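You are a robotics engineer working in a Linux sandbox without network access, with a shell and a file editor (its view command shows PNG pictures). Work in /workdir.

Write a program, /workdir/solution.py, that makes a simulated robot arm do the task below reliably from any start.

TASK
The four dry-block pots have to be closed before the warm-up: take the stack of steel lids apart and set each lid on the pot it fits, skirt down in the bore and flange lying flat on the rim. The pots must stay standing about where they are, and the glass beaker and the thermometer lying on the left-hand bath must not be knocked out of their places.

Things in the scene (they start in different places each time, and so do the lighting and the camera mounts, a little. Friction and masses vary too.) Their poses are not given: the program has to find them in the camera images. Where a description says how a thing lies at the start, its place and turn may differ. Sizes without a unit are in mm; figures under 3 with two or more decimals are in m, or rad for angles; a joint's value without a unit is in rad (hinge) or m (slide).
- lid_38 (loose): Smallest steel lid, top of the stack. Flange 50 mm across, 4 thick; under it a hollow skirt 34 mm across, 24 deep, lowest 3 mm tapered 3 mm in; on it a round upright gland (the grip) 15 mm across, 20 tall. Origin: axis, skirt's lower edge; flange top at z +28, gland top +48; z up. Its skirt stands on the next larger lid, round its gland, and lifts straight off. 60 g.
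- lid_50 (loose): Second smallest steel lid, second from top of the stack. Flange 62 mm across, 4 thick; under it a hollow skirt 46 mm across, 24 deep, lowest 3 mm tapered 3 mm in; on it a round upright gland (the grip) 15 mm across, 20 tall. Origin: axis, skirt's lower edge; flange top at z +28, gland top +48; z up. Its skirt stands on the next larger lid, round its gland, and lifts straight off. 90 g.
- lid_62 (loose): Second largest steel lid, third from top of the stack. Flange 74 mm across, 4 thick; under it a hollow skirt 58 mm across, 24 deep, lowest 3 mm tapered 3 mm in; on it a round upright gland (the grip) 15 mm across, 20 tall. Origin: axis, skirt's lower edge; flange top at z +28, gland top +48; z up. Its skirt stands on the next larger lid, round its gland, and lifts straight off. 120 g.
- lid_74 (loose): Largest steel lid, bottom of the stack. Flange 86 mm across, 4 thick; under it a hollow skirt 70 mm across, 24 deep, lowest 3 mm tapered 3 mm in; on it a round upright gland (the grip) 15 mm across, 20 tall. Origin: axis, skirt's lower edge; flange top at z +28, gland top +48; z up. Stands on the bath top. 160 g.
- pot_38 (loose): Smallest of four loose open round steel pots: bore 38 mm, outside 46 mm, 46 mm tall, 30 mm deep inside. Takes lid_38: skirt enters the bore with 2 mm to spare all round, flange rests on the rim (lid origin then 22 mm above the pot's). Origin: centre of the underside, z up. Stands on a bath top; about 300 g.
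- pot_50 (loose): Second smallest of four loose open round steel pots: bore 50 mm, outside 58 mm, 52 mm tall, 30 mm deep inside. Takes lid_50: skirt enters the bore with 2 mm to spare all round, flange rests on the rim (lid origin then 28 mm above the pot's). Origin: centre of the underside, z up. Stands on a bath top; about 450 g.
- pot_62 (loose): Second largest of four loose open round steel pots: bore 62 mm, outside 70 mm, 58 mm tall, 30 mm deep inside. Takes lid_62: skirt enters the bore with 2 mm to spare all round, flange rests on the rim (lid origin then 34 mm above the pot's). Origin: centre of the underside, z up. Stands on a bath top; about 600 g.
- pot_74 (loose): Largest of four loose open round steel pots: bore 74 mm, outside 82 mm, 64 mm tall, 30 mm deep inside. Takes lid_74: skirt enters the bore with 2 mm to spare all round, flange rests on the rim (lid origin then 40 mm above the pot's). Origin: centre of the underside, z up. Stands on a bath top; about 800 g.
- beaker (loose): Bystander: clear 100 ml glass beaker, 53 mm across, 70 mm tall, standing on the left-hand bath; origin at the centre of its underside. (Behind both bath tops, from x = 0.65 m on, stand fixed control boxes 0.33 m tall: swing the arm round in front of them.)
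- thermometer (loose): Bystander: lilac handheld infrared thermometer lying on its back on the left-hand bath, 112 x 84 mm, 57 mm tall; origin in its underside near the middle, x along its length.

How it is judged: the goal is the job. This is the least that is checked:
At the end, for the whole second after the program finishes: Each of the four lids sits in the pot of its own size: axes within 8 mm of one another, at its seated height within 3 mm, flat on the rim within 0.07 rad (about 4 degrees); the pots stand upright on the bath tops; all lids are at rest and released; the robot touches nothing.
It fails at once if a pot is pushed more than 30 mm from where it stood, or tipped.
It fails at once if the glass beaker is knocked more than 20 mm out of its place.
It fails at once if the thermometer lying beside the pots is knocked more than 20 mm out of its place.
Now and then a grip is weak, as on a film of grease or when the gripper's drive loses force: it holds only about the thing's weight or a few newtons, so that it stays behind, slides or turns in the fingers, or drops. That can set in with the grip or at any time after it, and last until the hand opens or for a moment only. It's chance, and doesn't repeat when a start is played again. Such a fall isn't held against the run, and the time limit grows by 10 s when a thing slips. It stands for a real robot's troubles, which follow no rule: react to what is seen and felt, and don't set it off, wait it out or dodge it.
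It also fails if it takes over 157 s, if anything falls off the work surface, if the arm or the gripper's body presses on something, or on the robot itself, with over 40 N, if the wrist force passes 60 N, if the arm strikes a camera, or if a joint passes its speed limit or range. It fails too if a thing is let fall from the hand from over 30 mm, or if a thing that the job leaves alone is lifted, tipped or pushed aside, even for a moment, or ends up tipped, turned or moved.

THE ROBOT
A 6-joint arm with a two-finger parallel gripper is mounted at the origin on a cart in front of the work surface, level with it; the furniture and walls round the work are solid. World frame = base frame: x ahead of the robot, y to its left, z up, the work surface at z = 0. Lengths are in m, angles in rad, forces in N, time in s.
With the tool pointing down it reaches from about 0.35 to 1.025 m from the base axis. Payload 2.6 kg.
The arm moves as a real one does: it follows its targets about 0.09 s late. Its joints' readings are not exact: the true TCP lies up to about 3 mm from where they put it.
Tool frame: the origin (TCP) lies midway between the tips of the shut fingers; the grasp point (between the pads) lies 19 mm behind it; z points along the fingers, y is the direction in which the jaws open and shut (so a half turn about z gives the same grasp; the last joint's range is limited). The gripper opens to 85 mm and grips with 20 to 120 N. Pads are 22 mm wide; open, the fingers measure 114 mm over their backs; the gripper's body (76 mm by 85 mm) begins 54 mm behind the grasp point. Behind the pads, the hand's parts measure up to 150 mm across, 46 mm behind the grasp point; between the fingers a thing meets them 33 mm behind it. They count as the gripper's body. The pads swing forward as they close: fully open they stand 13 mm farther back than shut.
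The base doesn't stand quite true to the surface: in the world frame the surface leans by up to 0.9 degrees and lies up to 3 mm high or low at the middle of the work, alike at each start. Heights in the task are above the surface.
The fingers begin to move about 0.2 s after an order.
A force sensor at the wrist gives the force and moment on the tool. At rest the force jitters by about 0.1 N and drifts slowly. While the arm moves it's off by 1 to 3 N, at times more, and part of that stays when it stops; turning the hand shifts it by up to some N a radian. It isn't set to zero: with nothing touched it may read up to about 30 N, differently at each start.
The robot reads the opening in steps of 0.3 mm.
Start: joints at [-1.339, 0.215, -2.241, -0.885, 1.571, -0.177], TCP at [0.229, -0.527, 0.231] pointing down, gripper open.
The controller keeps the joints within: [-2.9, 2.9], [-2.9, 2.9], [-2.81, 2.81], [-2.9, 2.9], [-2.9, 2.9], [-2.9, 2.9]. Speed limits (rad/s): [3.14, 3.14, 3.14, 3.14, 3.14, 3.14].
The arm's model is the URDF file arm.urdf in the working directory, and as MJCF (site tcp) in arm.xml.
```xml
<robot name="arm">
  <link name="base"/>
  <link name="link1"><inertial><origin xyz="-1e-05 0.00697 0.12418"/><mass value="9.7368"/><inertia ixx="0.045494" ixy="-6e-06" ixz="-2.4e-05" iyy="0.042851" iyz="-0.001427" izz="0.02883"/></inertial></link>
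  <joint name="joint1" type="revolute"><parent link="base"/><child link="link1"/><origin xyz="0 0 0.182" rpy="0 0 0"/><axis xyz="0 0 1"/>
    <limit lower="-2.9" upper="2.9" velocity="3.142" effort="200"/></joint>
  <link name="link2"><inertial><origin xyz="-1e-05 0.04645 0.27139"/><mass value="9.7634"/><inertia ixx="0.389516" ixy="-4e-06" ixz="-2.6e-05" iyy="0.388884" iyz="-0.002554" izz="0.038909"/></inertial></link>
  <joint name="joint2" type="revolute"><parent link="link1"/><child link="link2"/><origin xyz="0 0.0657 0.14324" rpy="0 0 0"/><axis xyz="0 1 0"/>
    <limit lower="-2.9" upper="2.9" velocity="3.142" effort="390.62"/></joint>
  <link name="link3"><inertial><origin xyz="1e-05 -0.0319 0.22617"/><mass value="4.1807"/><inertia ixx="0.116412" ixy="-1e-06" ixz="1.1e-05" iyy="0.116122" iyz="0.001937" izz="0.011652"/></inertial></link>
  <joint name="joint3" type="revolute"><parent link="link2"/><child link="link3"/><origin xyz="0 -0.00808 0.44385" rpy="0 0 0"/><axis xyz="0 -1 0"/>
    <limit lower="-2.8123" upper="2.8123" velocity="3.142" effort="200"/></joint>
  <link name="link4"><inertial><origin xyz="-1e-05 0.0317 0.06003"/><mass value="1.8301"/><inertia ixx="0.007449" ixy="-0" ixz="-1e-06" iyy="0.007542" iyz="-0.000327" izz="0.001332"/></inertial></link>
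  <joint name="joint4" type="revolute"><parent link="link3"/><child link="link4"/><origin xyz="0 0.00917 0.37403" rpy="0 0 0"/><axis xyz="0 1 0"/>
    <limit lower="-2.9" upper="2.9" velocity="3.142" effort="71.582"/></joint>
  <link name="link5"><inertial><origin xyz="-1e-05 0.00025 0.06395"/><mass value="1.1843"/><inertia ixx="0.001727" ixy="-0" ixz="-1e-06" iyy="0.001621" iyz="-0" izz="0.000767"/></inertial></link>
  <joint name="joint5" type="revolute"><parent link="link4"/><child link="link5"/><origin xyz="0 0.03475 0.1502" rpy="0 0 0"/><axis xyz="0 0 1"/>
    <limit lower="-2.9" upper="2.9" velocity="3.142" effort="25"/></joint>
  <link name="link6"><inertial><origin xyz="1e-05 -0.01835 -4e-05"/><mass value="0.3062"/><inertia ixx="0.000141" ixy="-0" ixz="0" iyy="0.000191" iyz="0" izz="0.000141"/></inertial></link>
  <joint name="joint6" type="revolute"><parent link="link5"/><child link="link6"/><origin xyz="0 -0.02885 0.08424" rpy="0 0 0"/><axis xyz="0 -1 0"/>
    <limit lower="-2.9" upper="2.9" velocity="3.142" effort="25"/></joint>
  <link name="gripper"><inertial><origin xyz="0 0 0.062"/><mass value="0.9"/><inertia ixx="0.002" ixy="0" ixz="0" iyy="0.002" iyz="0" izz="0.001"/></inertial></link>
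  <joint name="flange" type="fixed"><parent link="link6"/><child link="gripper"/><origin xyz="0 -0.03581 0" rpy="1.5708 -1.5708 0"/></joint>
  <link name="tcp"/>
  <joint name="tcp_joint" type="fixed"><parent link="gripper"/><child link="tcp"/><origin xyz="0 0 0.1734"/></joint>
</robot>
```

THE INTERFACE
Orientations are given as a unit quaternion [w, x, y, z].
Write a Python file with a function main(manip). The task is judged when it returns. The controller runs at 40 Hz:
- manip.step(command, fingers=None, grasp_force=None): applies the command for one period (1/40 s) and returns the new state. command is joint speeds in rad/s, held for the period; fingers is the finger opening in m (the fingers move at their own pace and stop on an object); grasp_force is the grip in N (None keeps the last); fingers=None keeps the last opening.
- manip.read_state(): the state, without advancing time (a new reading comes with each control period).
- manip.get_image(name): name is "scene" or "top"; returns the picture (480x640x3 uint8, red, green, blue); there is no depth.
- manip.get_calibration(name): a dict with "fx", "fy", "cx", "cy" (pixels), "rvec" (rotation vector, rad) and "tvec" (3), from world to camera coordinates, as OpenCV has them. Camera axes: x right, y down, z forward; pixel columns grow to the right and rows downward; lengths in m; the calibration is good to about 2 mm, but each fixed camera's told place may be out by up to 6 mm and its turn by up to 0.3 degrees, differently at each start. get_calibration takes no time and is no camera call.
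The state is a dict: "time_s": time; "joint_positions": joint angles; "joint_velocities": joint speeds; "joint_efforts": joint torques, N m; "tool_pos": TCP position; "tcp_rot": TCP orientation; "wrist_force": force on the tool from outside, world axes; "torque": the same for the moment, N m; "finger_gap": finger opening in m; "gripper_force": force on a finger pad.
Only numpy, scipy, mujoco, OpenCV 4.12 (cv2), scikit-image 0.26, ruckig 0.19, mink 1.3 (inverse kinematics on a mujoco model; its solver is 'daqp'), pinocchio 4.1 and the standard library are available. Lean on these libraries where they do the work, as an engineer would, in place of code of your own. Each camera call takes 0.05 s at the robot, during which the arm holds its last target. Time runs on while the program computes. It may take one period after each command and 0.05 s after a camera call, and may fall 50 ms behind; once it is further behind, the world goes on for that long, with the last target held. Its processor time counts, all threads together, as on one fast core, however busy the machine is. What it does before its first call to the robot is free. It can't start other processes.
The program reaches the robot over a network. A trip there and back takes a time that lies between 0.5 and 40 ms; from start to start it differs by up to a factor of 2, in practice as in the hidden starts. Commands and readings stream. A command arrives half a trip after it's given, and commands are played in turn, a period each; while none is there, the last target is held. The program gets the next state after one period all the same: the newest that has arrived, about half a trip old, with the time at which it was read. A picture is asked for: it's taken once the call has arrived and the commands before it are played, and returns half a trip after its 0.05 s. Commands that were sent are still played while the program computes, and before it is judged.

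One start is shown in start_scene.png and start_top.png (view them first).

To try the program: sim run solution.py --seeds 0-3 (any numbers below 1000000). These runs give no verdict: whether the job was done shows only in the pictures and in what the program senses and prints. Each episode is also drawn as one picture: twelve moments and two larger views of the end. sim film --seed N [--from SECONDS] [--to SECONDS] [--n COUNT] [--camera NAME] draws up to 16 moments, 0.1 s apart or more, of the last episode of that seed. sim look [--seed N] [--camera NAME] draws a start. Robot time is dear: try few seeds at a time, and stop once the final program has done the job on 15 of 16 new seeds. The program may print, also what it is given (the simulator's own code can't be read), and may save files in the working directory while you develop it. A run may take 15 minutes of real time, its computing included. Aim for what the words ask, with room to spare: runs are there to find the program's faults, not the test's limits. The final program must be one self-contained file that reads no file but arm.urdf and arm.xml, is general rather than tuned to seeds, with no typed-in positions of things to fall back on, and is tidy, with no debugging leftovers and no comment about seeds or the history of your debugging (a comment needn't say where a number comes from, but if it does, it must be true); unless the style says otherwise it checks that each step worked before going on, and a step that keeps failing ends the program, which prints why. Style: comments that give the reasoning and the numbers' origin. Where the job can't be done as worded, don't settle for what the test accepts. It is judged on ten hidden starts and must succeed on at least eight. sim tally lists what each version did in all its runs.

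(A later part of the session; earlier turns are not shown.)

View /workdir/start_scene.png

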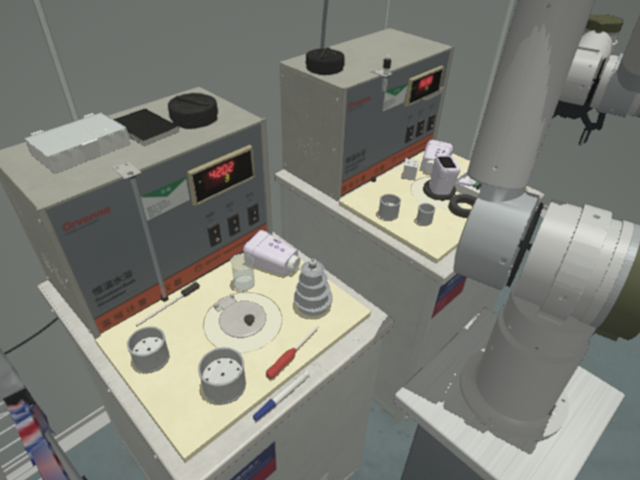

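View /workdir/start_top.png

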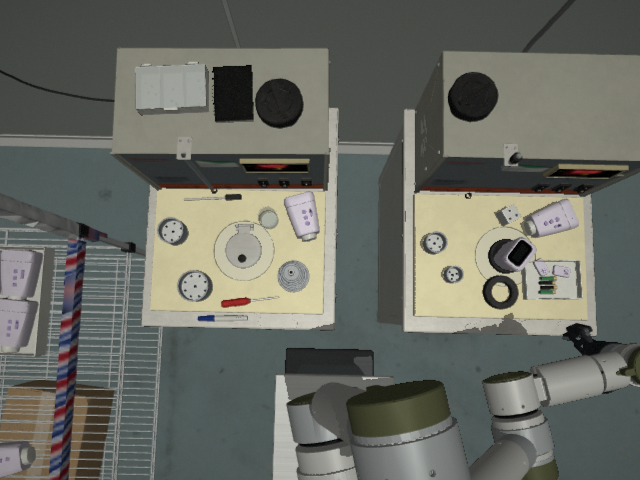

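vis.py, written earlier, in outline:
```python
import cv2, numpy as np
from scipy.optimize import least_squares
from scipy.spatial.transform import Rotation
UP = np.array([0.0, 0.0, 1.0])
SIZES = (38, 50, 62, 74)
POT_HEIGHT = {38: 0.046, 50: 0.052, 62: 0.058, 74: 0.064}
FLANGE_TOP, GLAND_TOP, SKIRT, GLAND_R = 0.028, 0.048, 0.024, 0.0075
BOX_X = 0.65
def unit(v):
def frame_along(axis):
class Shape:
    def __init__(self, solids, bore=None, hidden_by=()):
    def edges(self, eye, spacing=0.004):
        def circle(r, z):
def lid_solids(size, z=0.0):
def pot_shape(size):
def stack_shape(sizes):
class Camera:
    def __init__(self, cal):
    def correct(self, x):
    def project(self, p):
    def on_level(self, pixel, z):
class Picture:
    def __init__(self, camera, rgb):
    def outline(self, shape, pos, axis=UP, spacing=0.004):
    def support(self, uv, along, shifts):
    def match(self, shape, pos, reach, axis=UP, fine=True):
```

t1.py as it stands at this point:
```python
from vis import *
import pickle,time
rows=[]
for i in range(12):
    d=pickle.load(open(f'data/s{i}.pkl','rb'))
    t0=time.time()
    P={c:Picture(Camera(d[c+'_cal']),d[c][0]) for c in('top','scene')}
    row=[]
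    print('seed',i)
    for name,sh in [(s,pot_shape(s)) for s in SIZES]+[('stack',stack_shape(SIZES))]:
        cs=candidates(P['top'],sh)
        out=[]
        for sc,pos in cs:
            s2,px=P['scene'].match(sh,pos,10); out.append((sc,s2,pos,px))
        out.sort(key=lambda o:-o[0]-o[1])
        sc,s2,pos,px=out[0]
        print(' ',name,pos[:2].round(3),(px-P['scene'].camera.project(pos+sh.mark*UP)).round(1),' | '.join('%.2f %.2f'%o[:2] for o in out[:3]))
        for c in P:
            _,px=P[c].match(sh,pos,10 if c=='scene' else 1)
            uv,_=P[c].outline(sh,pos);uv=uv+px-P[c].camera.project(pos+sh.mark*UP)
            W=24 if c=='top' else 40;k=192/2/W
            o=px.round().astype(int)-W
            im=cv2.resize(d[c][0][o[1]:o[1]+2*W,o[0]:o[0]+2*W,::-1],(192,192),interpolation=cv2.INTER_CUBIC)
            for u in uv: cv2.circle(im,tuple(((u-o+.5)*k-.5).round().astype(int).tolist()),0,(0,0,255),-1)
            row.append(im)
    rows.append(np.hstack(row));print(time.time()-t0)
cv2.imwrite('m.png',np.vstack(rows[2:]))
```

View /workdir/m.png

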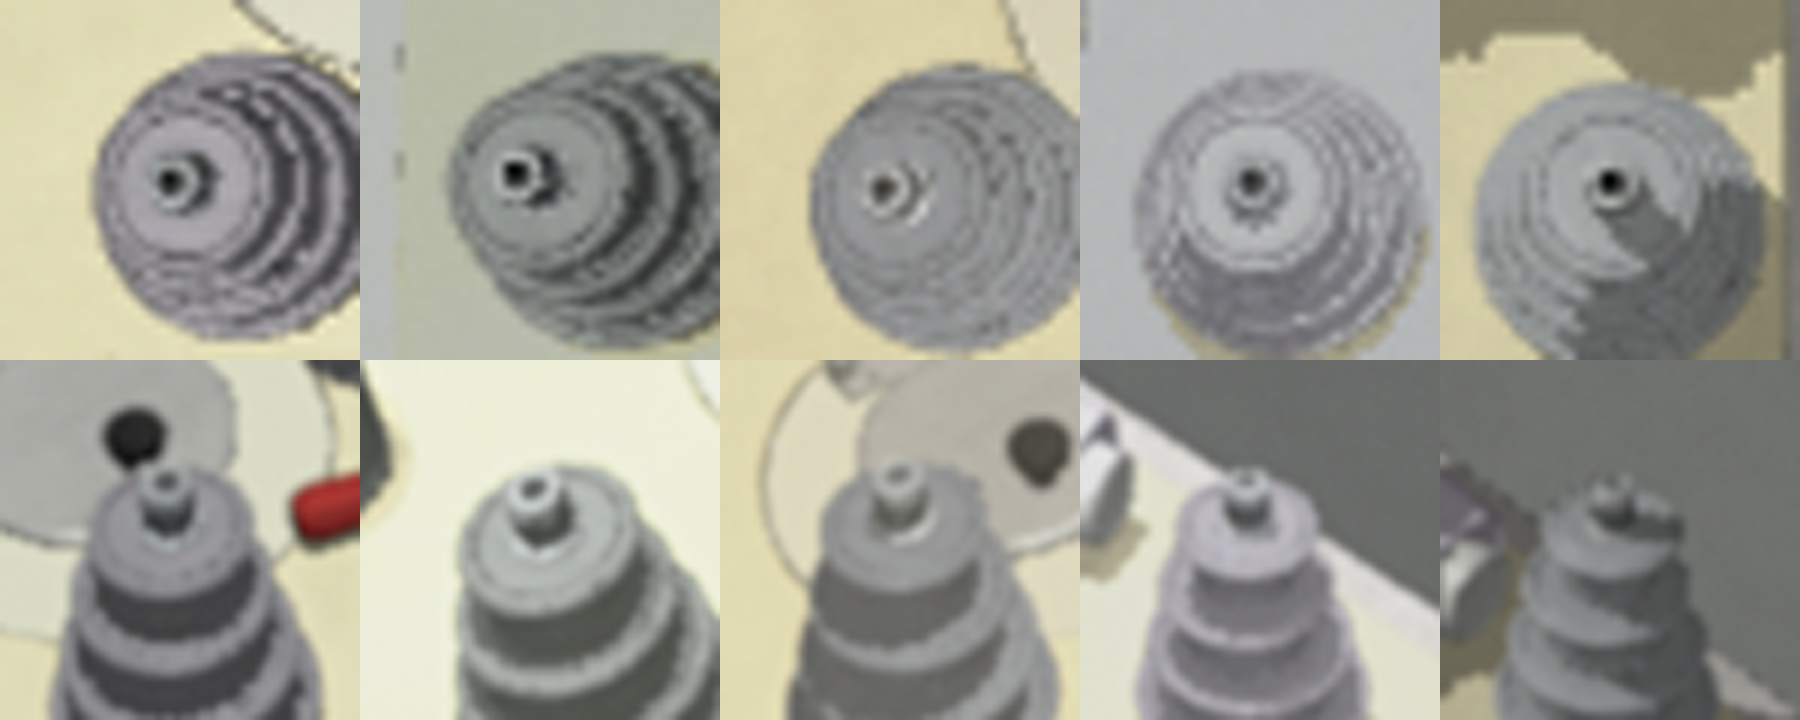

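```bash
cd /workdir; cat > vis.py <<'E'
import cv2, numpy as np
from scipy.optimize import least_squares
from scipy.spatial.transform import Rotation
cv2.setNumThreads(1)
UP = np.array([0.0, 0.0, 1.0])
SIZES = (38, 50, 62, 74)
POT_HEIGHT = {38: 0.046, 50: 0.052, 62: 0.058, 74: 0.064}
FLANGE_TOP, GLAND_TOP, SKIRT, GLAND_R = 0.028, 0.048, 0.024, 0.0075
BOX_X = 0.65
HOLE, WALL, FACE, PALE, BATH = 20, 85, 160, 200, 215
RING = np.array([[np.cos(a), np.sin(a), 0.0] for a in np.linspace(0, 2 * np.pi, 40, endpoint=False)])

def unit(v):
    return v / np.linalg.norm(v, axis=-1, keepdims=True)

def frame_along(axis):
    x = unit(np.cross([0.0, 1.0, 0.0] if abs(axis[1]) < 0.9 else [1.0, 0.0, 0.0], axis))
    return np.column_stack([x, np.cross(axis, x), axis])

class Shape:
    def __init__(self, drums, mark, bore=None):
        self.drums, self.mark, self.bore = drums, mark, bore

def lid_drums(size, z=0.0):
    r = size / 2000
    return [(r - 0.002, z + 0.002, z + SKIRT, WALL, WALL),
            (r + 0.006, z + SKIRT, z + FLANGE_TOP, FS, FACE),
            (GLAND_R, z + FLANGE_TOP, z + GLAND_TOP, WALL, PALE),
            (0.003, z + GLAND_TOP, z + GLAND_TOP, HOLE, HOLE)]
FS=125
def pot_shape(size):
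    r, h = size / 2000, POT_HEIGHT[size]
    return Shape([(r + 0.004, 0.0, h, WALL, FACE)], h - 0.015, bore=(r, h - 0.030, h))

def stack_shape(sizes):
    return Shape([s for i, size in enumerate(sorted(sizes, reverse=True)) for s in lid_drums(size, i * FLANGE_TOP)], len(sizes) * FLANGE_TOP * 0.7)

class Camera:
    def __init__(self, cal):
        self.f = np.array([cal["fx"], cal["fy"]]); self.c = np.array([cal["cx"], cal["cy"]])
        self.R0 = Rotation.from_rotvec(cal["rvec"]).as_matrix()
        self.eye0 = -self.R0.T @ np.asarray(cal["tvec"])
        self.correct(np.zeros(6))
    def correct(self, x):
        self.eye = self.eye0 + x[:3]
        self.R = self.R0 @ cv2.Rodrigues(np.array(x[3:6]))[0]
    def project(self, p):
        q = (p - self.eye) @ self.R.T
        return self.f * q[..., :2] / q[..., 2:] + self.c
    def on_level(self, pixel, z):
        ray = np.append((pixel - self.c) / self.f, 1.0) @ self.R
        return self.eye + ray * (z - self.eye[2]) / ray[2]

def slopes(img):
    return np.dstack([cv2.Sobel(img, cv2.CV_32F, 1, 0, scale=1/8), cv2.Sobel(img, cv2.CV_32F, 0, 1, scale=1/8)])
C=6
class Picture:
    def __init__(self, camera, rgb):
        self.camera, self.rgb = camera, rgb
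        grey = 16 * np.sqrt(cv2.cvtColor(rgb.astype(np.float32), cv2.COLOR_RGB2GRAY))
        self.edges = {}
        for zoom in (1, 2):
            g = zoom * slopes(cv2.resize(grey, None, fx=zoom, fy=zoom, interpolation=cv2.INTER_CUBIC))
            self.edges[zoom] = g / (cv2.magnitude(g[..., 0], g[..., 1]) + C)[..., None]

    def draw(self, shape, pos, axis, zoom, ground=BATH):
        R = frame_along(axis)
        ring = RING @ R.T
        circle = lambda r, z: self.camera.project(pos + z * axis + r * ring)
        rims = [(circle(r, z0), circle(r, z1)) for r, z0, z1, _, _ in shape.drums]
        every = np.reshape(rims, (-1, 2))
        corner = np.floor(every.min(0)).astype(int) - 3
        w, h = np.ceil(every.max(0)).astype(int) + 4 - corner
        fine = 4 * zoom
        canvas = np.full((h * fine, w * fine), ground, np.uint8)
        def fill(uv, shade):
            uv = np.rint(((uv - corner + 0.5) * fine - 0.5) * 16).astype(np.int32)
            cv2.fillConvexPoly(canvas, cv2.convexHull(uv), shade, shift=4)
        for (low, high), drum in zip(rims, shape.drums):
            fill(np.vstack([low, high]), drum[3]); fill(high, drum[4])
        if shape.bore:
            r, z0, z1 = shape.bore
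            mouth, floor = circle(r, z1), circle(r, z0)
            fill(mouth, WALL)
            area, seen = cv2.intersectConvexConvex(mouth.astype(np.float32), floor.astype(np.float32))
            if area > 0:
                fill(seen[:, 0], PALE)
                centre = circle(0.0025, z0)
                if cv2.pointPolygonTest(seen, tuple(centre.mean(0)), False) > 0:
                    fill(centre, HOLE)
        small = cv2.resize(canvas, (w * zoom, h * zoom), interpolation=cv2.INTER_AREA).astype(np.float32)
        return corner, cv2.GaussianBlur(small, (0, 0), 0.5 * zoom)

    def match(self, shape, pos, reach, axis=UP, zoom=2):
        corner, drawn = self.draw(shape, pos, axis, zoom)
        g = slopes(drawn)
        lo = (corner - reach) * zoom
        hi = lo + np.array(drawn.shape[::-1]) + 2 * reach * zoom
        edges = self.edges[zoom]
        pixel = self.camera.project(pos + shape.mark * axis)
        if min(lo) < 0 or hi[0] > edges.shape[1] or hi[1] > edges.shape[0]:
            return 0.0, pixel
        score = cv2.matchTemplate(edges[lo[1]:hi[1], lo[0]:hi[0]], g, cv2.TM_CCORR) / np.linalg.norm(g, axis=2).sum()
        row, col = np.add(np.unravel_index(score[1:-1, 1:-1].argmax(), np.subtract(score.shape, 2)), 1)
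        def peak(a, b, c):
            return np.clip(0.5 * (a - c) / min(a - 2 * b + c, -1e-9), -1, 1)
        shift = np.array([col + peak(*score[row, col - 1:col + 2]), row + peak(*score[row - 1:row + 2, col])])
        return float(score[row, col]), pixel + shift / zoom - reach

def candidates(top, shape, count=6):
    found = []
    for x in np.arange(0.33, BOX_X, 0.07):
        for y in np.arange(-0.7, 0.7, 0.07):
            score, pixel = top.match(shape, np.array([x, y, 0.0]), 16, zoom=1)
            found.append((score, top.camera.on_level(pixel, shape.mark) - shape.mark * UP))
    kept = []
    for _, pos in sorted(found, key=lambda f: -f[0])[:3 * count]:
        score, pixel = top.match(shape, pos, 3)
        pos = top.camera.on_level(pixel, shape.mark) - shape.mark * UP
        if all(np.linalg.norm(pos - k[1]) > 0.01 for k in kept):
            kept.append((score, pos))
    return sorted(kept, key=lambda f: -f[0])[:count]
E
cat > t1.py <<'E'
from vis import *
import pickle,time
rows=[];OBS=[]
for i in range(12):
    d=pickle.load(open(f'data/s{i}.pkl','rb'))
    t0=time.time()
    P={c:Picture(Camera(d[c+'_cal']),d[c][0]) for c in('top','scene')}
    row=[];ob=[]
    print('seed',i)
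    for name,sh in [(s,pot_shape(s)) for s in SIZES]+[('stack',stack_shape(SIZES))]:
        cs=candidates(P['top'],sh)
        out=[]
        for sc,pos in cs:
            s2,px=P['scene'].match(sh,pos,10); out.append((sc,s2,pos,px))
        out.sort(key=lambda o:-o[0]-o[1])
        sc,s2,pos,px=out[0]
        ob.append((pos,sh.mark,P['top'].match(sh,pos,2)[1],px))
        print(' ',name,pos[:2].round(3),(px-P['scene'].camera.project(pos+sh.mark*UP)).round(1),' | '.join('%.2f %.2f'%o[:2] for o in out[:3]))
    print(time.time()-t0)
    def res(x):
        P['top'].camera.correct(x[:6]*[.003,.003,.003,.0025,.0025,.0025]);P['scene'].camera.correct(x[6:12]*[.003,.003,.003,.0025,.0025,.0025])
        r=[]
        for k,(pos,mark,a,b) in enumerate(ob):
            p=pos+np.append(x[15+2*k:17+2*k]*.01,0);p[2]=x[12]*.002+.008*(x[13]*(p[0]-.48)+x[14]*p[1])+mark
            r+=[(P['top'].camera.project(p)-a)/.25,(P['scene'].camera.project(p)-b)/.25]
        return np.concatenate(r+[x[:15]])
    s=least_squares(res,np.zeros(25));print('  res',(s.fun[:20]*.25).round(1),'\n  x',s.x[:15].round(1))
E
OMP_NUM_THREADS=1 python t1.py
```

```text
seed 0
  38 [ 0.472 -0.354] [3.2 2.9] 0.73 0.22 | 0.29 0.40 | 0.27 0.30
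  50 [0.563 0.365] [4.  1.4] 0.68 0.64 | 0.20 0.47 | 0.26 0.32
  62 [0.418 0.11 ] [3.5 2.6] 0.57 0.68 | 0.29 0.29 | 0.24 0.29
  74 [0.447 0.439] [4.5 1.6] 0.68 0.66 | 0.31 0.31 | 0.28 0.27
  stack [ 0.399 -0.268] [3.1 3.7] 0.46 0.43 | 0.39 0.15 | 0.33 0.18
6.034622669219971
  res [ 0.1  0.  -0.1  0.2  0.  -0.   0.   0.  -0.  -0.   0.   0.   0.   0.1
 -0.  -0.  -0.2  0.   0.1 -0.3] 
  x [-0.6 -0.2 -0.3  0.4 -0.6  0.4  0.6  0.2  1.   0.5  0.5 -0.7 -0.5  0.8
  0.9]
seed 1
  38 [0.425 0.157] [-0.3 -0.6] 0.58 0.56 | 0.31 0.35 | 0.27 0.29
  50 [0.562 0.343] [ 1.1 -2.2] 0.64 0.53 | 0.28 0.44 | 0.27 0.44
  62 [ 0.384 -0.303] [-2.1  1.3] 0.68 0.58 | 0.36 0.36 | 0.24 0.30
  74 [0.475 0.427] [ 1.1 -3.7] 0.67 0.54 | 0.31 0.33 | 0.23 0.37
  stack [ 0.505 -0.268] [-1.1  0.4] 0.48 0.39 | 0.26 0.38 | 0.41 0.19
5.796046495437622
  res [-0.2  0.2 -0.  -0.3  0.   0.2 -0.1 -0.1 -0.2 -0.1  0.2 -0.2  0.2 -0.2
  0.   0.3  0.2 -0.1 -0.1  0.3] 
  x [ 0.6 -0.4 -1.1  0.6  0.4 -0.  -0.6  0.4  1.1  0.5 -0.2  0.2  0.   1.3
  1.2]
seed 2
  38 [0.361 0.285] [1.4 5.4] 0.65 0.58 | 0.32 0.35 | 0.24 0.33
  50 [ 0.591 -0.352] [0.5 4.7] 0.58 0.42 | 0.32 0.30 | 0.28 0.31
  62 [0.465 0.42 ] [1.5 4.2] 0.68 0.62 | 0.25 0.39 | 0.21 0.35
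  74 [ 0.476 -0.281] [0.5 5. ] 0.53 0.60 | 0.31 0.31 | 0.31 0.21
  stack [0.434 0.138] [0.9 5.3] 0.58 0.53 | 0.38 0.15 | 0.33 0.19
4.965023994445801
  res [-0.   0.1 -0.1 -0.1 -0.  -0.   0.   0.   0.2 -0.1 -0.   0.2 -0.  -0.
  0.   0.  -0.1  0.1  0.  -0.2] 
  x [-0.5  0.3 -0.5 -0.  -0.6 -0.2  0.5 -0.3  1.6  0.9  0.8  0.  -0.7  0.8
  0.9]
seed 3
  38 [0.465 0.442] [-3.3  0.9] 0.73 0.68 | 0.31 0.37 | 0.34 0.27
  50 [0.456 0.146] [-2.7  1. ] 0.73 0.68 | 0.23 0.42 | 0.31 0.23
  62 [ 0.397 -0.296] [-2.4  1.1] 0.73 0.75 | 0.29 0.45 | 0.30 0.42
  74 [ 0.585 -0.325] [-1.8  0.9] 0.74 0.59 | 0.34 0.42 | 0.31 0.29
  stack [0.363 0.304] [-3.6  3.7] 0.56 0.40 | 0.35 0.18 | 0.32 0.17
4.385159492492676
  res [ 0.3 -0.3 -0.   0.3  0.2 -0.1 -0.   0.2  0.  -0.2  0.1  0.2 -0.1  0.1
 -0.  -0.2 -0.5  0.5  0.  -0.6] 
  x [ 0.1  0.6  0.2 -0.3  0.3  0.3 -0.2 -0.6  0.6  0.3 -0.5 -0.  -0.6  1.8
 -0.2]
seed 4
  38 [0.353 0.401] [-0.6 -0.8] 0.75 0.72 | 0.28 0.48 | 0.27 0.44
  50 [ 0.589 -0.26 ] [-1.6 -1. ] 0.75 0.56 | 0.20 0.44 | 0.26 0.33
  62 [0.54  0.397] [-1.4 -1.4] 0.76 0.71 | 0.29 0.36 | 0.29 0.36
  74 [0.438 0.12 ] [-1.  -1.2] 0.69 0.68 | 0.33 0.35 | 0.28 0.27
  stack [ 0.376 -0.334] [-1.9 -0.6] 0.46 0.46 | 0.46 0.21 | 0.34 0.16
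4.484138488769531
  res [ 0.   0.2 -0.1 -0.1  0.  -0.   0.   0.  -0.1 -0.1  0.1  0.1  0.1 -0.
 -0.1  0.1 -0.1 -0.   0.1 -0.1] 
  x [ 0.1 -0.2  0.  -0.   0.2 -0.8 -0.1  0.2 -0.2  0.1 -0.5  0.8  0.1  0.9
  0.4]
seed 5
  38 [ 0.349 -0.311] [-2.7 -0.5] 0.69 0.67 | 0.28 0.52 | 0.28 0.39
  50 [0.399 0.326] [-1.8 -0.8] 0.69 0.65 | 0.24 0.37 | 0.22 0.38
  62 [0.448 0.138] [-2. -1.] 0.59 0.60 | 0.28 0.54 | 0.34 0.41
  74 [ 0.537 -0.342] [-2.8 -0.7] 0.70 0.67 | 0.32 0.35 | 0.25 0.28
  stack [0.441 0.421] [-2.  -0.1] 0.47 0.57 | 0.31 0.26 | 0.37 0.16
4.430445194244385
  res [-0.1  0.1 -0.  -0.1  0.1 -0.  -0.   0.1  0.2 -0.1 -0.1  0.2 -0.1 -0.1
  0.1  0.1 -0.2  0.1  0.  -0.2] 
  x [ 0.3 -0.  -0.1 -0.   0.4 -0.9 -0.3  0.   0.1  0.1 -0.3  1.  -0.   0.4
  0. ]
seed 6
  38 [ 0.42  -0.294] [-2.3  0.4] 0.64 0.70 | 0.30 0.43 | 0.26 0.31
  50 [0.393 0.44 ] [-3.6 -0.9] 0.68 0.69 | 0.24 0.40 | 0.24 0.34
  62 [ 0.538 -0.322] [-2.1  0.4] 0.67 0.65 | 0.29 0.42 | 0.27 0.29
  74 [0.542 0.43 ] [-3.1 -1.8] 0.70 0.69 | 0.32 0.34 | 0.27 0.36
  stack [0.41  0.112] [-3.5 -0.2] 0.45 0.44 | 0.31 0.17 | 0.30 0.16
5.608163833618164
  res [ 0.1  0.  -0.1  0.1 -0.1  0.1 -0.  -0.1 -0.   0.  -0.  -0.1  0.2 -0.1
 -0.   0.2 -0.2 -0.1  0.2 -0.1] 
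  x [ 0.5  0.4  0.  -0.3  0.4  0.5 -0.5 -0.4  0.   0.3 -0.4 -0.1 -0.1  0.8
  0.6]
seed 7
  38 [0.464 0.155] [1.6 2.9] 0.69 0.73 | 0.31 0.33 | 0.29 0.31
  50 [0.562 0.453] [1.8 1.5] 0.76 0.71 | 0.30 0.44 | 0.26 0.25
  62 [ 0.57  -0.325] [1.7 3.1] 0.76 0.57 | 0.27 0.39 | 0.29 0.25
  74 [ 0.461 -0.293] [2.1 3.5] 0.74 0.67 | 0.38 0.30 | 0.33 0.32
  stack [0.399 0.434] [0.6 3.9] 0.63 0.43 | 0.51 0.15 | 0.33 0.15
5.491339445114136
  res [ 0.1 -0.  -0.   0.1  0.3 -0.  -0.1  0.2 -0.1 -0.   0.1 -0.1  0.   0.1
 -0.1 -0.  -0.4  0.1  0.1 -0.2] 
  x [-0.5  0.2  0.  -0.2 -0.7  0.7  0.5 -0.2  0.7  0.6  0.3 -0.9 -0.5  1.5
  0.7]
seed 8
  38 [ 0.42  -0.337] [-2.2 -0.8] 0.70 0.66 | 0.26 0.36 | 0.27 0.25
  50 [0.451 0.134] [-2.3 -1.3] 0.62 0.59 | 0.28 0.44 | 0.27 0.43
  62 [ 0.584 -0.401] [-1.7 -1.2] 0.71 0.49 | 0.24 0.30 | 0.29 0.24
  74 [0.535 0.372] [-1.8 -2.7] 0.65 0.66 | 0.31 0.24 | 0.29 0.24
  stack [0.364 0.271] [-2.8  0.2] 0.44 0.44 | 0.33 0.20 | 0.32 0.15
3.397756576538086
  res [ 0.  -0.1  0.1  0.2  0.1 -0.1  0.   0.1 -0.   0.   0.  -0.1  0.3 -0.2
 -0.1  0.3 -0.3  0.3  0.  -0.4] 
  x [ 0.4  0.2  0.1 -0.   0.5  0.2 -0.4 -0.2  0.2  0.  -1.   0.1 -0.2  2.5
  0. ]
seed 9
  38 [0.43  0.144] [3.1 3.4] 0.64 0.69 | 0.28 0.39 | 0.28 0.34
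  50 [0.378 0.439] [3.4 3.9] 0.71 0.68 | 0.28 0.31 | 0.27 0.30
  62 [0.545 0.434] [2.6 2.5] 0.72 0.68 | 0.28 0.47 | 0.31 0.36
  74 [ 0.54  -0.287] [2.4 2.9] 0.70 0.74 | 0.26 0.33 | 0.28 0.31
  stack [ 0.426 -0.305] [2.3 3.3] 0.47 0.48 | 0.30 0.26 | 0.37 0.15
3.6903553009033203
  res [ 0.   0.1 -0.1 -0.1  0.   0.1 -0.1 -0.1  0.  -0.2  0.1  0.1  0.   0.
 -0.   0.  -0.1 -0.1  0.1 -0. ] 
  x [-0.8 -0.  -0.1 -0.  -0.9 -0.2  0.8  0.   0.6  0.6  0.4 -0.2 -0.3  1.
  0.8]
seed 10
  38 [0.544 0.398] [ 0.2 -1.2] 0.72 0.62 | 0.28 0.37 | 0.28 0.36
  50 [ 0.57  -0.318] [0.4 0.4] 0.70 0.68 | 0.23 0.38 | 0.26 0.30
  62 [0.42  0.115] [0.1 0. ] 0.48 0.66 | 0.25 0.38 | 0.34 0.28
  74 [ 0.423 -0.311] [-0.1  1.5] 0.68 0.56 | 0.33 0.23 | 0.23 0.29
  stack [0.398 0.348] [-0.1  0.7] 0.47 0.40 | 0.42 0.15 | 0.32 0.16
3.403932809829712
  res [ 0.1 -0.1 -0.   0.1  0.1  0.  -0.1  0.1  0.2 -0.1 -0.   0.3 -0.2  0.
  0.1 -0.2 -0.2  0.2  0.  -0.3] 
  x [-0.1 -0.   0.  -0.   0.   0.3  0.1  0.   0.3  0.4 -0.5 -0.4 -0.2  1.7
  0.6]
seed 11
  38 [0.428 0.398] [-1.2 -0.3] 0.65 0.39 | 0.28 0.34 | 0.26 0.31
  50 [0.523 0.379] [-1.  -0.6] 0.65 0.51 | 0.23 0.33 | 0.23 0.28
  62 [ 0.466 -0.279] [-1.4  1. ] 0.57 0.41 | 0.30 0.36 | 0.28 0.35
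  74 [ 0.563 -0.329] [-0.9  0.8] 0.61 0.39 | 0.29 0.30 | 0.28 0.17
  stack [0.427 0.084] [-1.6 -0.1] 0.52 0.38 | 0.32 0.19 | 0.28 0.13
3.1090331077575684
  res [-0.1  0.1 -0.  -0.1  0.1 -0.  -0.   0.1 -0.1 -0.   0.1 -0.2  0.1  0.1
 -0.1  0.   0.  -0.2  0.1  0.2] 
  x [ 0.3  0.1 -0.3 -0.2  0.1  0.1 -0.3 -0.1  0.3  0.4  0.   0.   0.   0.2
  0.6]
```

```bash
cd /workdir; cat > rec.py <<'E'
import numpy as np, pickle, os, time
class Rec:
    """development recorder"""
    def __init__(s,m): s.m=m; s.log=[]; s.img=[]; s.notes=[]; s.last=m.read_state(); s.cal={c:m.get_calibration(c) for c in('top','scene')}
    def step(s,c,fingers=None,grasp_force=None):
        st=s.m.step(c,fingers=fingers,grasp_force=grasp_force); s.last=st
        s.log.append(np.concatenate([[st['time_s']],st['tool_pos'],st['wrist_force'],st['torque'],[st['finger_gap'],st['gripper_force']],st['joint_positions'],c,st['tcp_rot']])); return st
    def read_state(s): return s.m.read_state()
    def get_calibration(s,n): return s.m.get_calibration(n)
    def get_image(s,n):
        i=s.m.get_image(n); s.img.append((n,s.last,i)); return i
    def save(s,tag):
        k='%s_%05d'%(tag,abs(s.cal['top']['tvec'][0])*1e5%1e5)
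        pickle.dump(dict(log=np.array(s.log),img=s.img,cal=s.cal,notes=s.notes),open(f'/workdir/data/{k}.pkl','wb')); print('saved',k)
E
cat > ex1.py <<'E'
import sys; sys.path.insert(0,'/workdir')
from vis import *
from rec import Rec
import mujoco,time
DT=.025
M=mujoco.MjModel.from_xml_path('arm.xml');Dt=mujoco.MjData(M)
def down(yaw): return np.array([[np.cos(yaw),np.sin(yaw),0],[np.sin(yaw),-np.cos(yaw),0],[0,0,-1.]])
def ik(q,p,R):
    q=q.copy();J=np.zeros((6,6))
    for _ in range(2):
        Dt.qpos[:]=q;mujoco.mj_kinematics(M,Dt);mujoco.mj_comPos(M,Dt);mujoco.mj_jacSite(M,Dt,J[:3],J[3:],0)
        e=np.r_[p-Dt.site_xpos[0],cv2.Rodrigues(R@Dt.site_xmat[0].reshape(3,3).T)[0].ravel()]
        q+=np.linalg.solve(J,e)
    return q
class Arm:
    def __init__(s,m):
        s.m=m;s.s=m.read_state();s.q=s.s['joint_positions'].copy();s.p=s.s['tool_pos'].copy()
        R=Rotation.from_quat(s.s['tcp_rot'],scalar_first=True).as_matrix();s.yaw=np.arctan2(R[1,0],R[0,0]);s.f=None
    def tick(s):
        q=ik(s.q,s.p,down(s.yaw));v=np.clip((q-s.q)/DT,-2.5,2.5);s.q+=v*DT
        s.s=s.m.step(v,fingers=s.f,grasp_force=60)
    def wait(s,t):
        F=[]
        for _ in range(int(t/DT)): s.tick();F.append(np.r_[s.s['wrist_force'],s.s['torque']])
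        return np.mean(F[-6:],0)
    def move(s,p,yaw=None,v=.3):
        p=np.array(p,float);yaw=s.yaw if yaw is None else yaw;p0,y0=s.p.copy(),s.yaw;d=np.linalg.norm(p-p0)
        T=max(1.5*d/v,np.sqrt(5.8*d/1.2),abs(yaw-y0)*1.0,.2);n=int(T/DT)+1
        for i in range(1,n+1):
            u=i/n;u=u**3*(10-15*u+6*u*u);s.p=p0+(p-p0)*u;s.yaw=y0+(yaw-y0)*u;s.tick()
    def touch(s,d,dist,v,th):
        F0=s.wait(.4)[:3];d=np.array(d,float)
        for i in range(int(dist/v/DT)):
            s.p=s.p+d*v*DT;s.tick()
            if -(s.s['wrist_force']-F0)@d>th:
                p=s.s['tool_pos'].copy();F=s.wait(.3)[:3]-F0;print('  touch',d,p.round(4),F.round(1),(s.s['tool_pos']-p).round(4));return p
        print('  no touch',d,(s.s['wrist_force']-F0).round(1))
    def fing(s,f,t=.8): s.f=f;s.wait(t)
def run(m):
    a=Arm(m);home=a.p.copy();hy=a.yaw
    cams={c:Camera(m.get_calibration(c)) for c in('top','scene')}
    def look(): return {c:Picture(cams[c],m.get_image(c)) for c in cams}
    P=look();pos={};t0=time.process_time()
    for name,sh in [(s,pot_shape(s)) for s in SIZES]+[('stack',stack_shape(SIZES))]:
        pos[name]=max(candidates(P['top'],sh),key=lambda c:c[0]+P['scene'].match(sh,c[1],10)[0])[1]
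    print(pos,time.process_time()-t0);a.wait(.1);print(a.s['time_s'])
    S=pos['stack'];a.f=0.
    a.move([*S[:2],.2],-np.pi/4);a.move([*S[:2],.148]);a.wait(.4);print('err',a.s['tool_pos']-a.p)
    z=a.touch([0,0,-1],.03,.006,3)[2];dz=a.p[2]-a.s['tool_pos'][2]
    a.move(a.p+[0,0,.005]);a.fing(.045);look()
    zg=z-.0175
    a.move([*S[:2],zg]);a.fing(0,1.1);print('gap',a.s['finger_gap']);a.fing(.045);a.move(a.p,-3*np.pi/4);a.fing(0,1.1);C=a.s['tool_pos'].copy();look();a.fing(.035)
    a.move([*S[:2],.2]);a.move(home,hy,.5);a.wait(.3);P=look()
    sh=Shape(lid_drums(38),.036);sc,px=P['top'].match(sh,np.array([*S[:2],.084]),5);off=C-cams['top'].on_level(px,.12);off[2]=0
    print('off',off,sc,'z',z-.132);z0=z-.132;m.notes.append(('C',C,z))
    for k,size in enumerate(SIZES):
        zl=(3-k)*.028
        sc,px=P['top'].match(Shape(lid_drums(size),.036),np.array([*S[:2],zl]),4);L=cams['top'].on_level(px,zl+.036)+off
        print(size,'lid',L.round(4),sc)
        T=pos[size]+off;yaw=0 if T[0]>.56 else -np.pi/2
        a.f=.035;a.move([*L[:2],.2],-np.pi/2,.5);a.move([*L[:2],z0+zl+.0305]);F0=a.wait(.5);a.fing(0,1);F1=a.wait(.2);m.notes.append(('grip',size,a.s))
        a.move([*L[:2],z0+zl+.065]);F2=a.wait(.5);print(' gap',a.s['finger_gap'],(F1-F0).round(2),(F2-F0).round(2));m.get_image('scene')
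        a.move([*L[:2],.19]);a.move([*T[:2],.19],yaw);H=POT_HEIGHT[size]+z0+.0305
        a.move([*T[:2],H+.012]);a.wait(.4);look();m.notes.append(('hover',size,a.s))
        p=a.touch([0,0,-1],.026,.008,3)
        if p is None:
            c=a.p.copy();w=[]
            for ax in(0,1,0):
                r=[]
                for sg in(1,-1):
                    d=np.zeros(3);d[ax]=sg;r.append(a.touch(d,.006,.003,1.));off2=a.p-a.s['tool_pos'];a.move(c)
                if r[0] is not None and r[1] is not None:
                    a.wait(.3);c[ax]+=(r[0][ax]+r[1][ax])/2-a.s['tool_pos'][ax];a.move(c)
            a.wait(.3);print(' centre',a.s['tool_pos'].round(4),'vs',T.round(4));m.notes.append(('centre',size,a.s))
            p=a.touch([0,0,-1],.025,.008,3);m.notes.append(('seat',size,p))
        a.fing(.035);a.move([*a.p[:2],.2]);a.move(home,hy,.5);a.wait(.2);P=look();print('t',a.s['time_s'])
def main(m):
    r=Rec(m)
    try: run(r)
    finally: r.save('ex1')
E
time sim run ex1.py --seeds 3
```

```text
seed 3: stopped at 13.26 s: the program stopped with an error, or used up its computing time (13.26 s, 2.48 s of it while the program computed)
  peaks (forces smoothed over 0.04 s; joint_speed as a share of its limit): {'wrist_N': 4.66, 'joint_speed': 0.39}
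  printed:
    Traceback (most recent call last):
      File "/workdir/ex1.py", line 79, in main
        try: run(r)
             ~~~^^^
      File "/workdir/ex1.py", line 49, in run
        z=a.touch([0,0,-1],.03,.006,3)[2];dz=a.p[2]-a.s['tool_pos'][2]
          ~~~~~~~~~~~~~~~~~~~~~~~~~~~~^^^
    TypeError: 'NoneType' object is not subscriptable
    {38: array([ 4.64939777e-01,  4.41993676e-01, -8.32667268e-17]), 50: array([ 4.56306752e-01,  1.46081720e-01, -7.63278329e-17]), 62: array([ 3.96847030e-01, -2.96203349e-01, -7.63278329e-17]), 74: array([ 5.84815341e-01, -3.25266946e-01, -6.93889390e-17]), 'stack': array([3.62687606e-01, 3.03543153e-01, 2.77555756e-17])} 3.5919751560000006
    2.7
    err [0.02262995 0.01174138 0.01612613]
      no touch [ 0.  0. -1.] [-0.1 -0.   0.2]
    saved ex1_06212
seed 3 drawn, picture: /workdir/pics/film_13_3.png
1 run

real	1m0.187s
user	0m0.038s
sys	0m0.015s
```

```bash
cd /workdir; cat > pl.py <<'E'
import pickle,numpy as np,sys
np.set_printoptions(precision=4,suppress=True,linewidth=200)
d=pickle.load(open('data/ex1_06212.pkl','rb'));L=d['log']
q=L[0,12:18]+np.cumsum(L[:,18:24],0)*.025
for i in list(range(0,12))+list(range(12,len(L),12)): print(L[i,0].round(3),L[i,1:4],L[i,4:7].round(1),L[i,18:24].round(2),q[i]-L[i,12:18],L[i,10])
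E
python pl.py; python -c "import matplotlib"
```

```text
2.625 [ 0.2288 -0.5258  0.2269] [ 2.5 -0.  -0.3] [ 0.    0.04 -0.37 -0.85 -0.    0.  ] [ 0.      0.001  -0.0094 -0.0212 -0.0001  0.    ] 0.08554199999999999
2.65 [ 0.2288 -0.5258  0.2269] [ 2.4 -0.  -0.3] [ 0. -0.  0.  0.  0.  0.] [ 0.      0.001  -0.0093 -0.0212 -0.0001  0.0001] 0.08554199999999999
2.675 [ 0.2289 -0.5261  0.2271] [ 2.2  0.7 -2.4] [-0.  0.  0. -0.  0. -0.] [ 0.      0.0009 -0.009  -0.0194 -0.0001  0.    ] 0.08554199999999999
2.7 [ 0.2291 -0.527   0.2279] [ 2.8  0.3 -1.6] [ 0. -0.  0.  0.  0.  0.] [ 0.      0.0006 -0.0083 -0.0135 -0.0001  0.    ] 0.08554199999999999
2.725 [ 0.2293 -0.528   0.2291] [ 3.1 -0.4  0.2] [ 0. -0. -0. -0. -0.  0.] [ 0.0001  0.0008 -0.0076 -0.0077 -0.0001  0.0001] 0.08554199999999999
2.75 [ 0.2294 -0.5287  0.23  ] [ 2.4 -0.3  0.8] [ 0. -0. -0. -0. -0.  0.] [ 0.0002  0.0013 -0.0069 -0.0036 -0.      0.    ] 0.08554199999999999
2.775 [ 0.2295 -0.5288  0.2304] [ 2.5 -0.2  1.1] [ 0. -0. -0. -0. -0.  0.] [ 0.      0.0015 -0.0062 -0.0013 -0.0001  0.0001] 0.08554199999999999
2.8 [ 0.2297 -0.5287  0.2302] [ 2.9 -0.5  0.5] [ 0.   -0.   -0.01 -0.   -0.    0.  ] [-0.0001  0.0012 -0.0057 -0.0001 -0.0002  0.0001] 0.08554199999999999
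2.825 [ 0.2296 -0.5283  0.2297] [ 2.9  0.1 -0. ] [ 0.   -0.01 -0.01 -0.   -0.    0.  ] [-0.      0.0006 -0.0052  0.0002 -0.0002  0.0001] 0.08554199999999999
2.85 [ 0.2292 -0.528   0.2292] [ 2.7  0.  -0.4] [ 0.   -0.01 -0.01 -0.   -0.    0.  ] [ 0.0004  0.0003 -0.0046  0.0001 -0.0001  0.0001] 0.08554199999999999
2.875 [ 0.2291 -0.5277  0.2289] [ 2.1 -0.3 -0.5] [ 0.01 -0.01 -0.02 -0.01 -0.    0.  ] [ 0.0007  0.     -0.0043  0.0003 -0.      0.0002] 0.08554199999999999
2.9 [ 0.2292 -0.5275  0.2289] [ 2.4 -0.1 -0.3] [ 0.01 -0.02 -0.02 -0.01 -0.    0.  ] [ 0.0007 -0.0002 -0.0044  0.0007 -0.      0.0002] 0.08554199999999999
2.925 [ 0.2293 -0.5274  0.229 ] [ 2.8 -0.3 -0.3] [ 0.01 -0.02 -0.03 -0.01 -0.    0.  ] [ 0.0007 -0.0004 -0.0046  0.0011 -0.0002  0.0003] 0.084906
3.225 [ 0.2293 -0.5204  0.2307] [ 2.4 -0.9 -0.1] [ 0.05 -0.1  -0.15 -0.05 -0.    0.02] [ 0.0061 -0.0031 -0.0127  0.0001 -0.      0.0033] 0.042612
3.525 [ 0.2342 -0.4949  0.2302] [ 2.1 -0.1 -0.2] [ 0.11 -0.21 -0.3  -0.09 -0.    0.05] [ 0.0103 -0.0123 -0.0263 -0.0032 -0.      0.0045] 0.0
3.825 [ 0.2423 -0.4468  0.2288] [ 3.  -0.3 -0.4] [ 0.21 -0.34 -0.43 -0.09 -0.    0.11] [ 0.0188 -0.0239 -0.0392 -0.0039 -0.0001  0.0098] 0.0
4.125 [ 0.254  -0.3756  0.2266] [ 2.9 -0.4 -0.3] [ 0.37 -0.49 -0.48  0.01 -0.    0.24] [ 0.0331 -0.0363 -0.0454  0.0034 -0.0001  0.0209] 0.0
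4.425 [ 0.2699 -0.2862  0.2255] [ 2.6 -0.1  0.2] [ 0.62 -0.61 -0.4   0.22  0.    0.47] [ 0.0565 -0.0479 -0.0394  0.0301 -0.0001  0.0414] 0.0
4.725 [ 0.2873 -0.1812  0.2219] [ 2.5  0.6 -0.7] [ 0.97 -0.5  -0.2   0.3   0.    0.81] [ 0.0895 -0.0397 -0.0204  0.0424 -0.0001  0.0727] 0.0
5.025 [ 0.3225 -0.0808  0.2389] [ 3.8 -0.4 -0.4] [ 1.2   0.15 -0.01 -0.16  0.    1.03] [ 0.1145  0.0204 -0.04    0.0061 -0.0001  0.0981] 0.0
5.325 [0.3391 0.0343 0.2322] [ 2.3 -0.4 -1. ] [ 1.05  0.6   0.17 -0.43  0.    0.9 ] [ 0.1045  0.0793 -0.0166 -0.0369 -0.0002  0.0911] 0.0
5.625 [0.3555 0.1348 0.2281] [2.6 0.2 0.3] [ 0.72  0.53  0.3  -0.23  0.    0.6 ] [ 0.0737  0.0741 -0.0033 -0.0213 -0.0001  0.063 ] 0.0
5.925 [0.3674 0.2151 0.2254] [ 1.4  1.4 -0.2] [ 0.43  0.35  0.29 -0.05  0.    0.34] [ 0.0446  0.0543 -0.0026 -0.0023 -0.0001  0.0369] 0.0
6.225 [0.3752 0.2708 0.2238] [ 1.4  0.1 -0.4] [0.22 0.19 0.2  0.01 0.   0.17] [ 0.0233  0.0375 -0.0112  0.005  -0.0001  0.0189] 0.0
6.525 [0.3821 0.3028 0.222 ] [ 1.7  0.3 -0.4] [0.08 0.07 0.08 0.01 0.   0.06] [ 0.0094  0.0165 -0.0281  0.0083 -0.0001  0.0072] 0.0
6.825 [0.384  0.3137 0.2213] [ 2.1 -0.  -0.5] [0.01 0.01 0.01 0.   0.   0.01] [ 0.0015  0.0073 -0.0372  0.0073 -0.0001  0.001 ] 0.0
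7.125 [0.3848 0.3152 0.2187] [ 2.  -0.3 -0.7] [-0.    0.57 -0.17 -0.74  0.    0.  ] [-0.0003  0.0492 -0.0549 -0.0527 -0.0001 -0.    ] 0.0
7.425 [0.3864 0.3156 0.1694] [ 2.5  0.5 -1.9] [-0.    0.06 -0.01 -0.06  0.    0.  ] [ 0.0005  0.0233 -0.0488 -0.0279 -0.      0.    ] 0.0
7.725 [0.3857 0.3156 0.1643] [2.1 0.1 0. ] [0. 0. 0. 0. 0. 0.] [-0.0001  0.003  -0.0417  0.0023 -0.0001 -0.    ] 0.0
8.025 [0.3853 0.3152 0.1648] [2.4 0.1 0.3] [0. 0. 0. 0. 0. 0.] [ 0.0001  0.0046 -0.0396  0.0043 -0.0001  0.    ] 0.0
8.325 [0.3853 0.3153 0.1654] [ 2.3 -0.1 -0.4] [-0.    0.02 -0.   -0.03  0.   -0.  ] [ 0.0001  0.0078 -0.0394  0.0025 -0.0001 -0.    ] 0.0
8.625 [0.3862 0.3158 0.1665] [ 2.5  0.4 -0. ] [ 0.    0.02 -0.   -0.03  0.    0.  ] [ 0.      0.0139 -0.0396  0.0023 -0.0001  0.    ] 0.0
8.925 [0.3855 0.3154 0.1622] [ 2.4 -0.1 -0.2] [ 0.    0.02 -0.   -0.03  0.    0.  ] [ 0.0001  0.0094 -0.0394  0.0019 -0.      0.    ] 0.0
9.225 [0.3854 0.3153 0.1598] [ 2.3  0.1 -0.1] [-0.    0.02 -0.   -0.03  0.    0.  ] [ 0.0001  0.0085 -0.0394  0.002  -0.      0.    ] 0.0
9.525 [0.3855 0.3153 0.1579] [ 2.3 -0.1  0.1] [ 0.    0.03 -0.   -0.03  0.    0.  ] [ 0.0001  0.0084 -0.0394  0.002  -0.      0.    ] 0.0
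9.825 [0.3855 0.3153 0.156 ] [ 2.4  0.  -0. ] [ 0.    0.03 -0.   -0.03  0.    0.  ] [ 0.0001  0.0085 -0.0393  0.002  -0.0001  0.    ] 0.0
10.125 [0.3855 0.3154 0.154 ] [ 2.4  0.3 -0. ] [ 0.    0.03 -0.   -0.03  0.    0.  ] [ 0.0001  0.0085 -0.0393  0.002  -0.0001  0.    ] 0.0
10.425 [0.3855 0.3154 0.1521] [ 1.9 -0.1 -0.3] [-0.    0.03 -0.   -0.03  0.   -0.  ] [ 0.0001  0.0085 -0.0393  0.002  -0.0001 -0.    ] 0.0
10.725 [0.3856 0.3154 0.1502] [ 2.6 -0.  -0.5] [-0.    0.03 -0.   -0.03  0.    0.  ] [ 0.0001  0.0085 -0.0393  0.002  -0.     -0.    ] 0.0
11.025 [0.3856 0.3154 0.1483] [2.3 0.  0. ] [-0.    0.03 -0.   -0.03  0.   -0.  ] [ 0.0001  0.0085 -0.0393  0.002  -0.0001 -0.    ] 0.0
11.325 [0.3857 0.3154 0.1463] [ 2.3 -0.1 -0.5] [ 0.    0.03 -0.   -0.03  0.    0.  ] [ 0.0001  0.0085 -0.0393  0.002  -0.     -0.    ] 0.0
11.625 [0.3857 0.3155 0.1444] [ 2.2  0.3 -0.3] [-0.    0.03 -0.   -0.03  0.    0.  ] [ 0.0001  0.0085 -0.0393  0.002  -0.     -0.    ] 0.0
11.925 [0.3857 0.3155 0.1425] [ 2.5  0.2 -0.2] [-0.    0.03 -0.   -0.03  0.   -0.  ] [ 0.0001  0.0085 -0.0393  0.002  -0.      0.    ] 0.0
12.225 [0.3858 0.3155 0.1406] [2.2 0.1 0. ] [-0.    0.03 -0.   -0.03  0.    0.  ] [ 0.0001  0.0085 -0.0393  0.002  -0.      0.    ] 0.0
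12.525 [0.3858 0.3155 0.1386] [ 2.2  0.1 -0. ] [-0.    0.03 -0.   -0.03  0.   -0.  ] [ 0.0001  0.0085 -0.0392  0.002  -0.0001 -0.0001] 0.0
12.825 [0.3858 0.3155 0.1367] [2.2 0.1 0. ] [ 0.    0.03 -0.   -0.03  0.    0.  ] [ 0.0001  0.0085 -0.0392  0.002  -0.     -0.    ] 0.0
13.125 [0.3858 0.3155 0.1348] [ 2.1 -0.1  0. ] [ 0.    0.03 -0.   -0.03  0.    0.  ] [ 0.0001  0.0085 -0.0392  0.002  -0.     -0.    ] 0.0
Traceback (most recent call last):
  File "<string>", line 1, in <module>
    import matplotlib
ModuleNotFoundError: No module named 'matplotlib'
```

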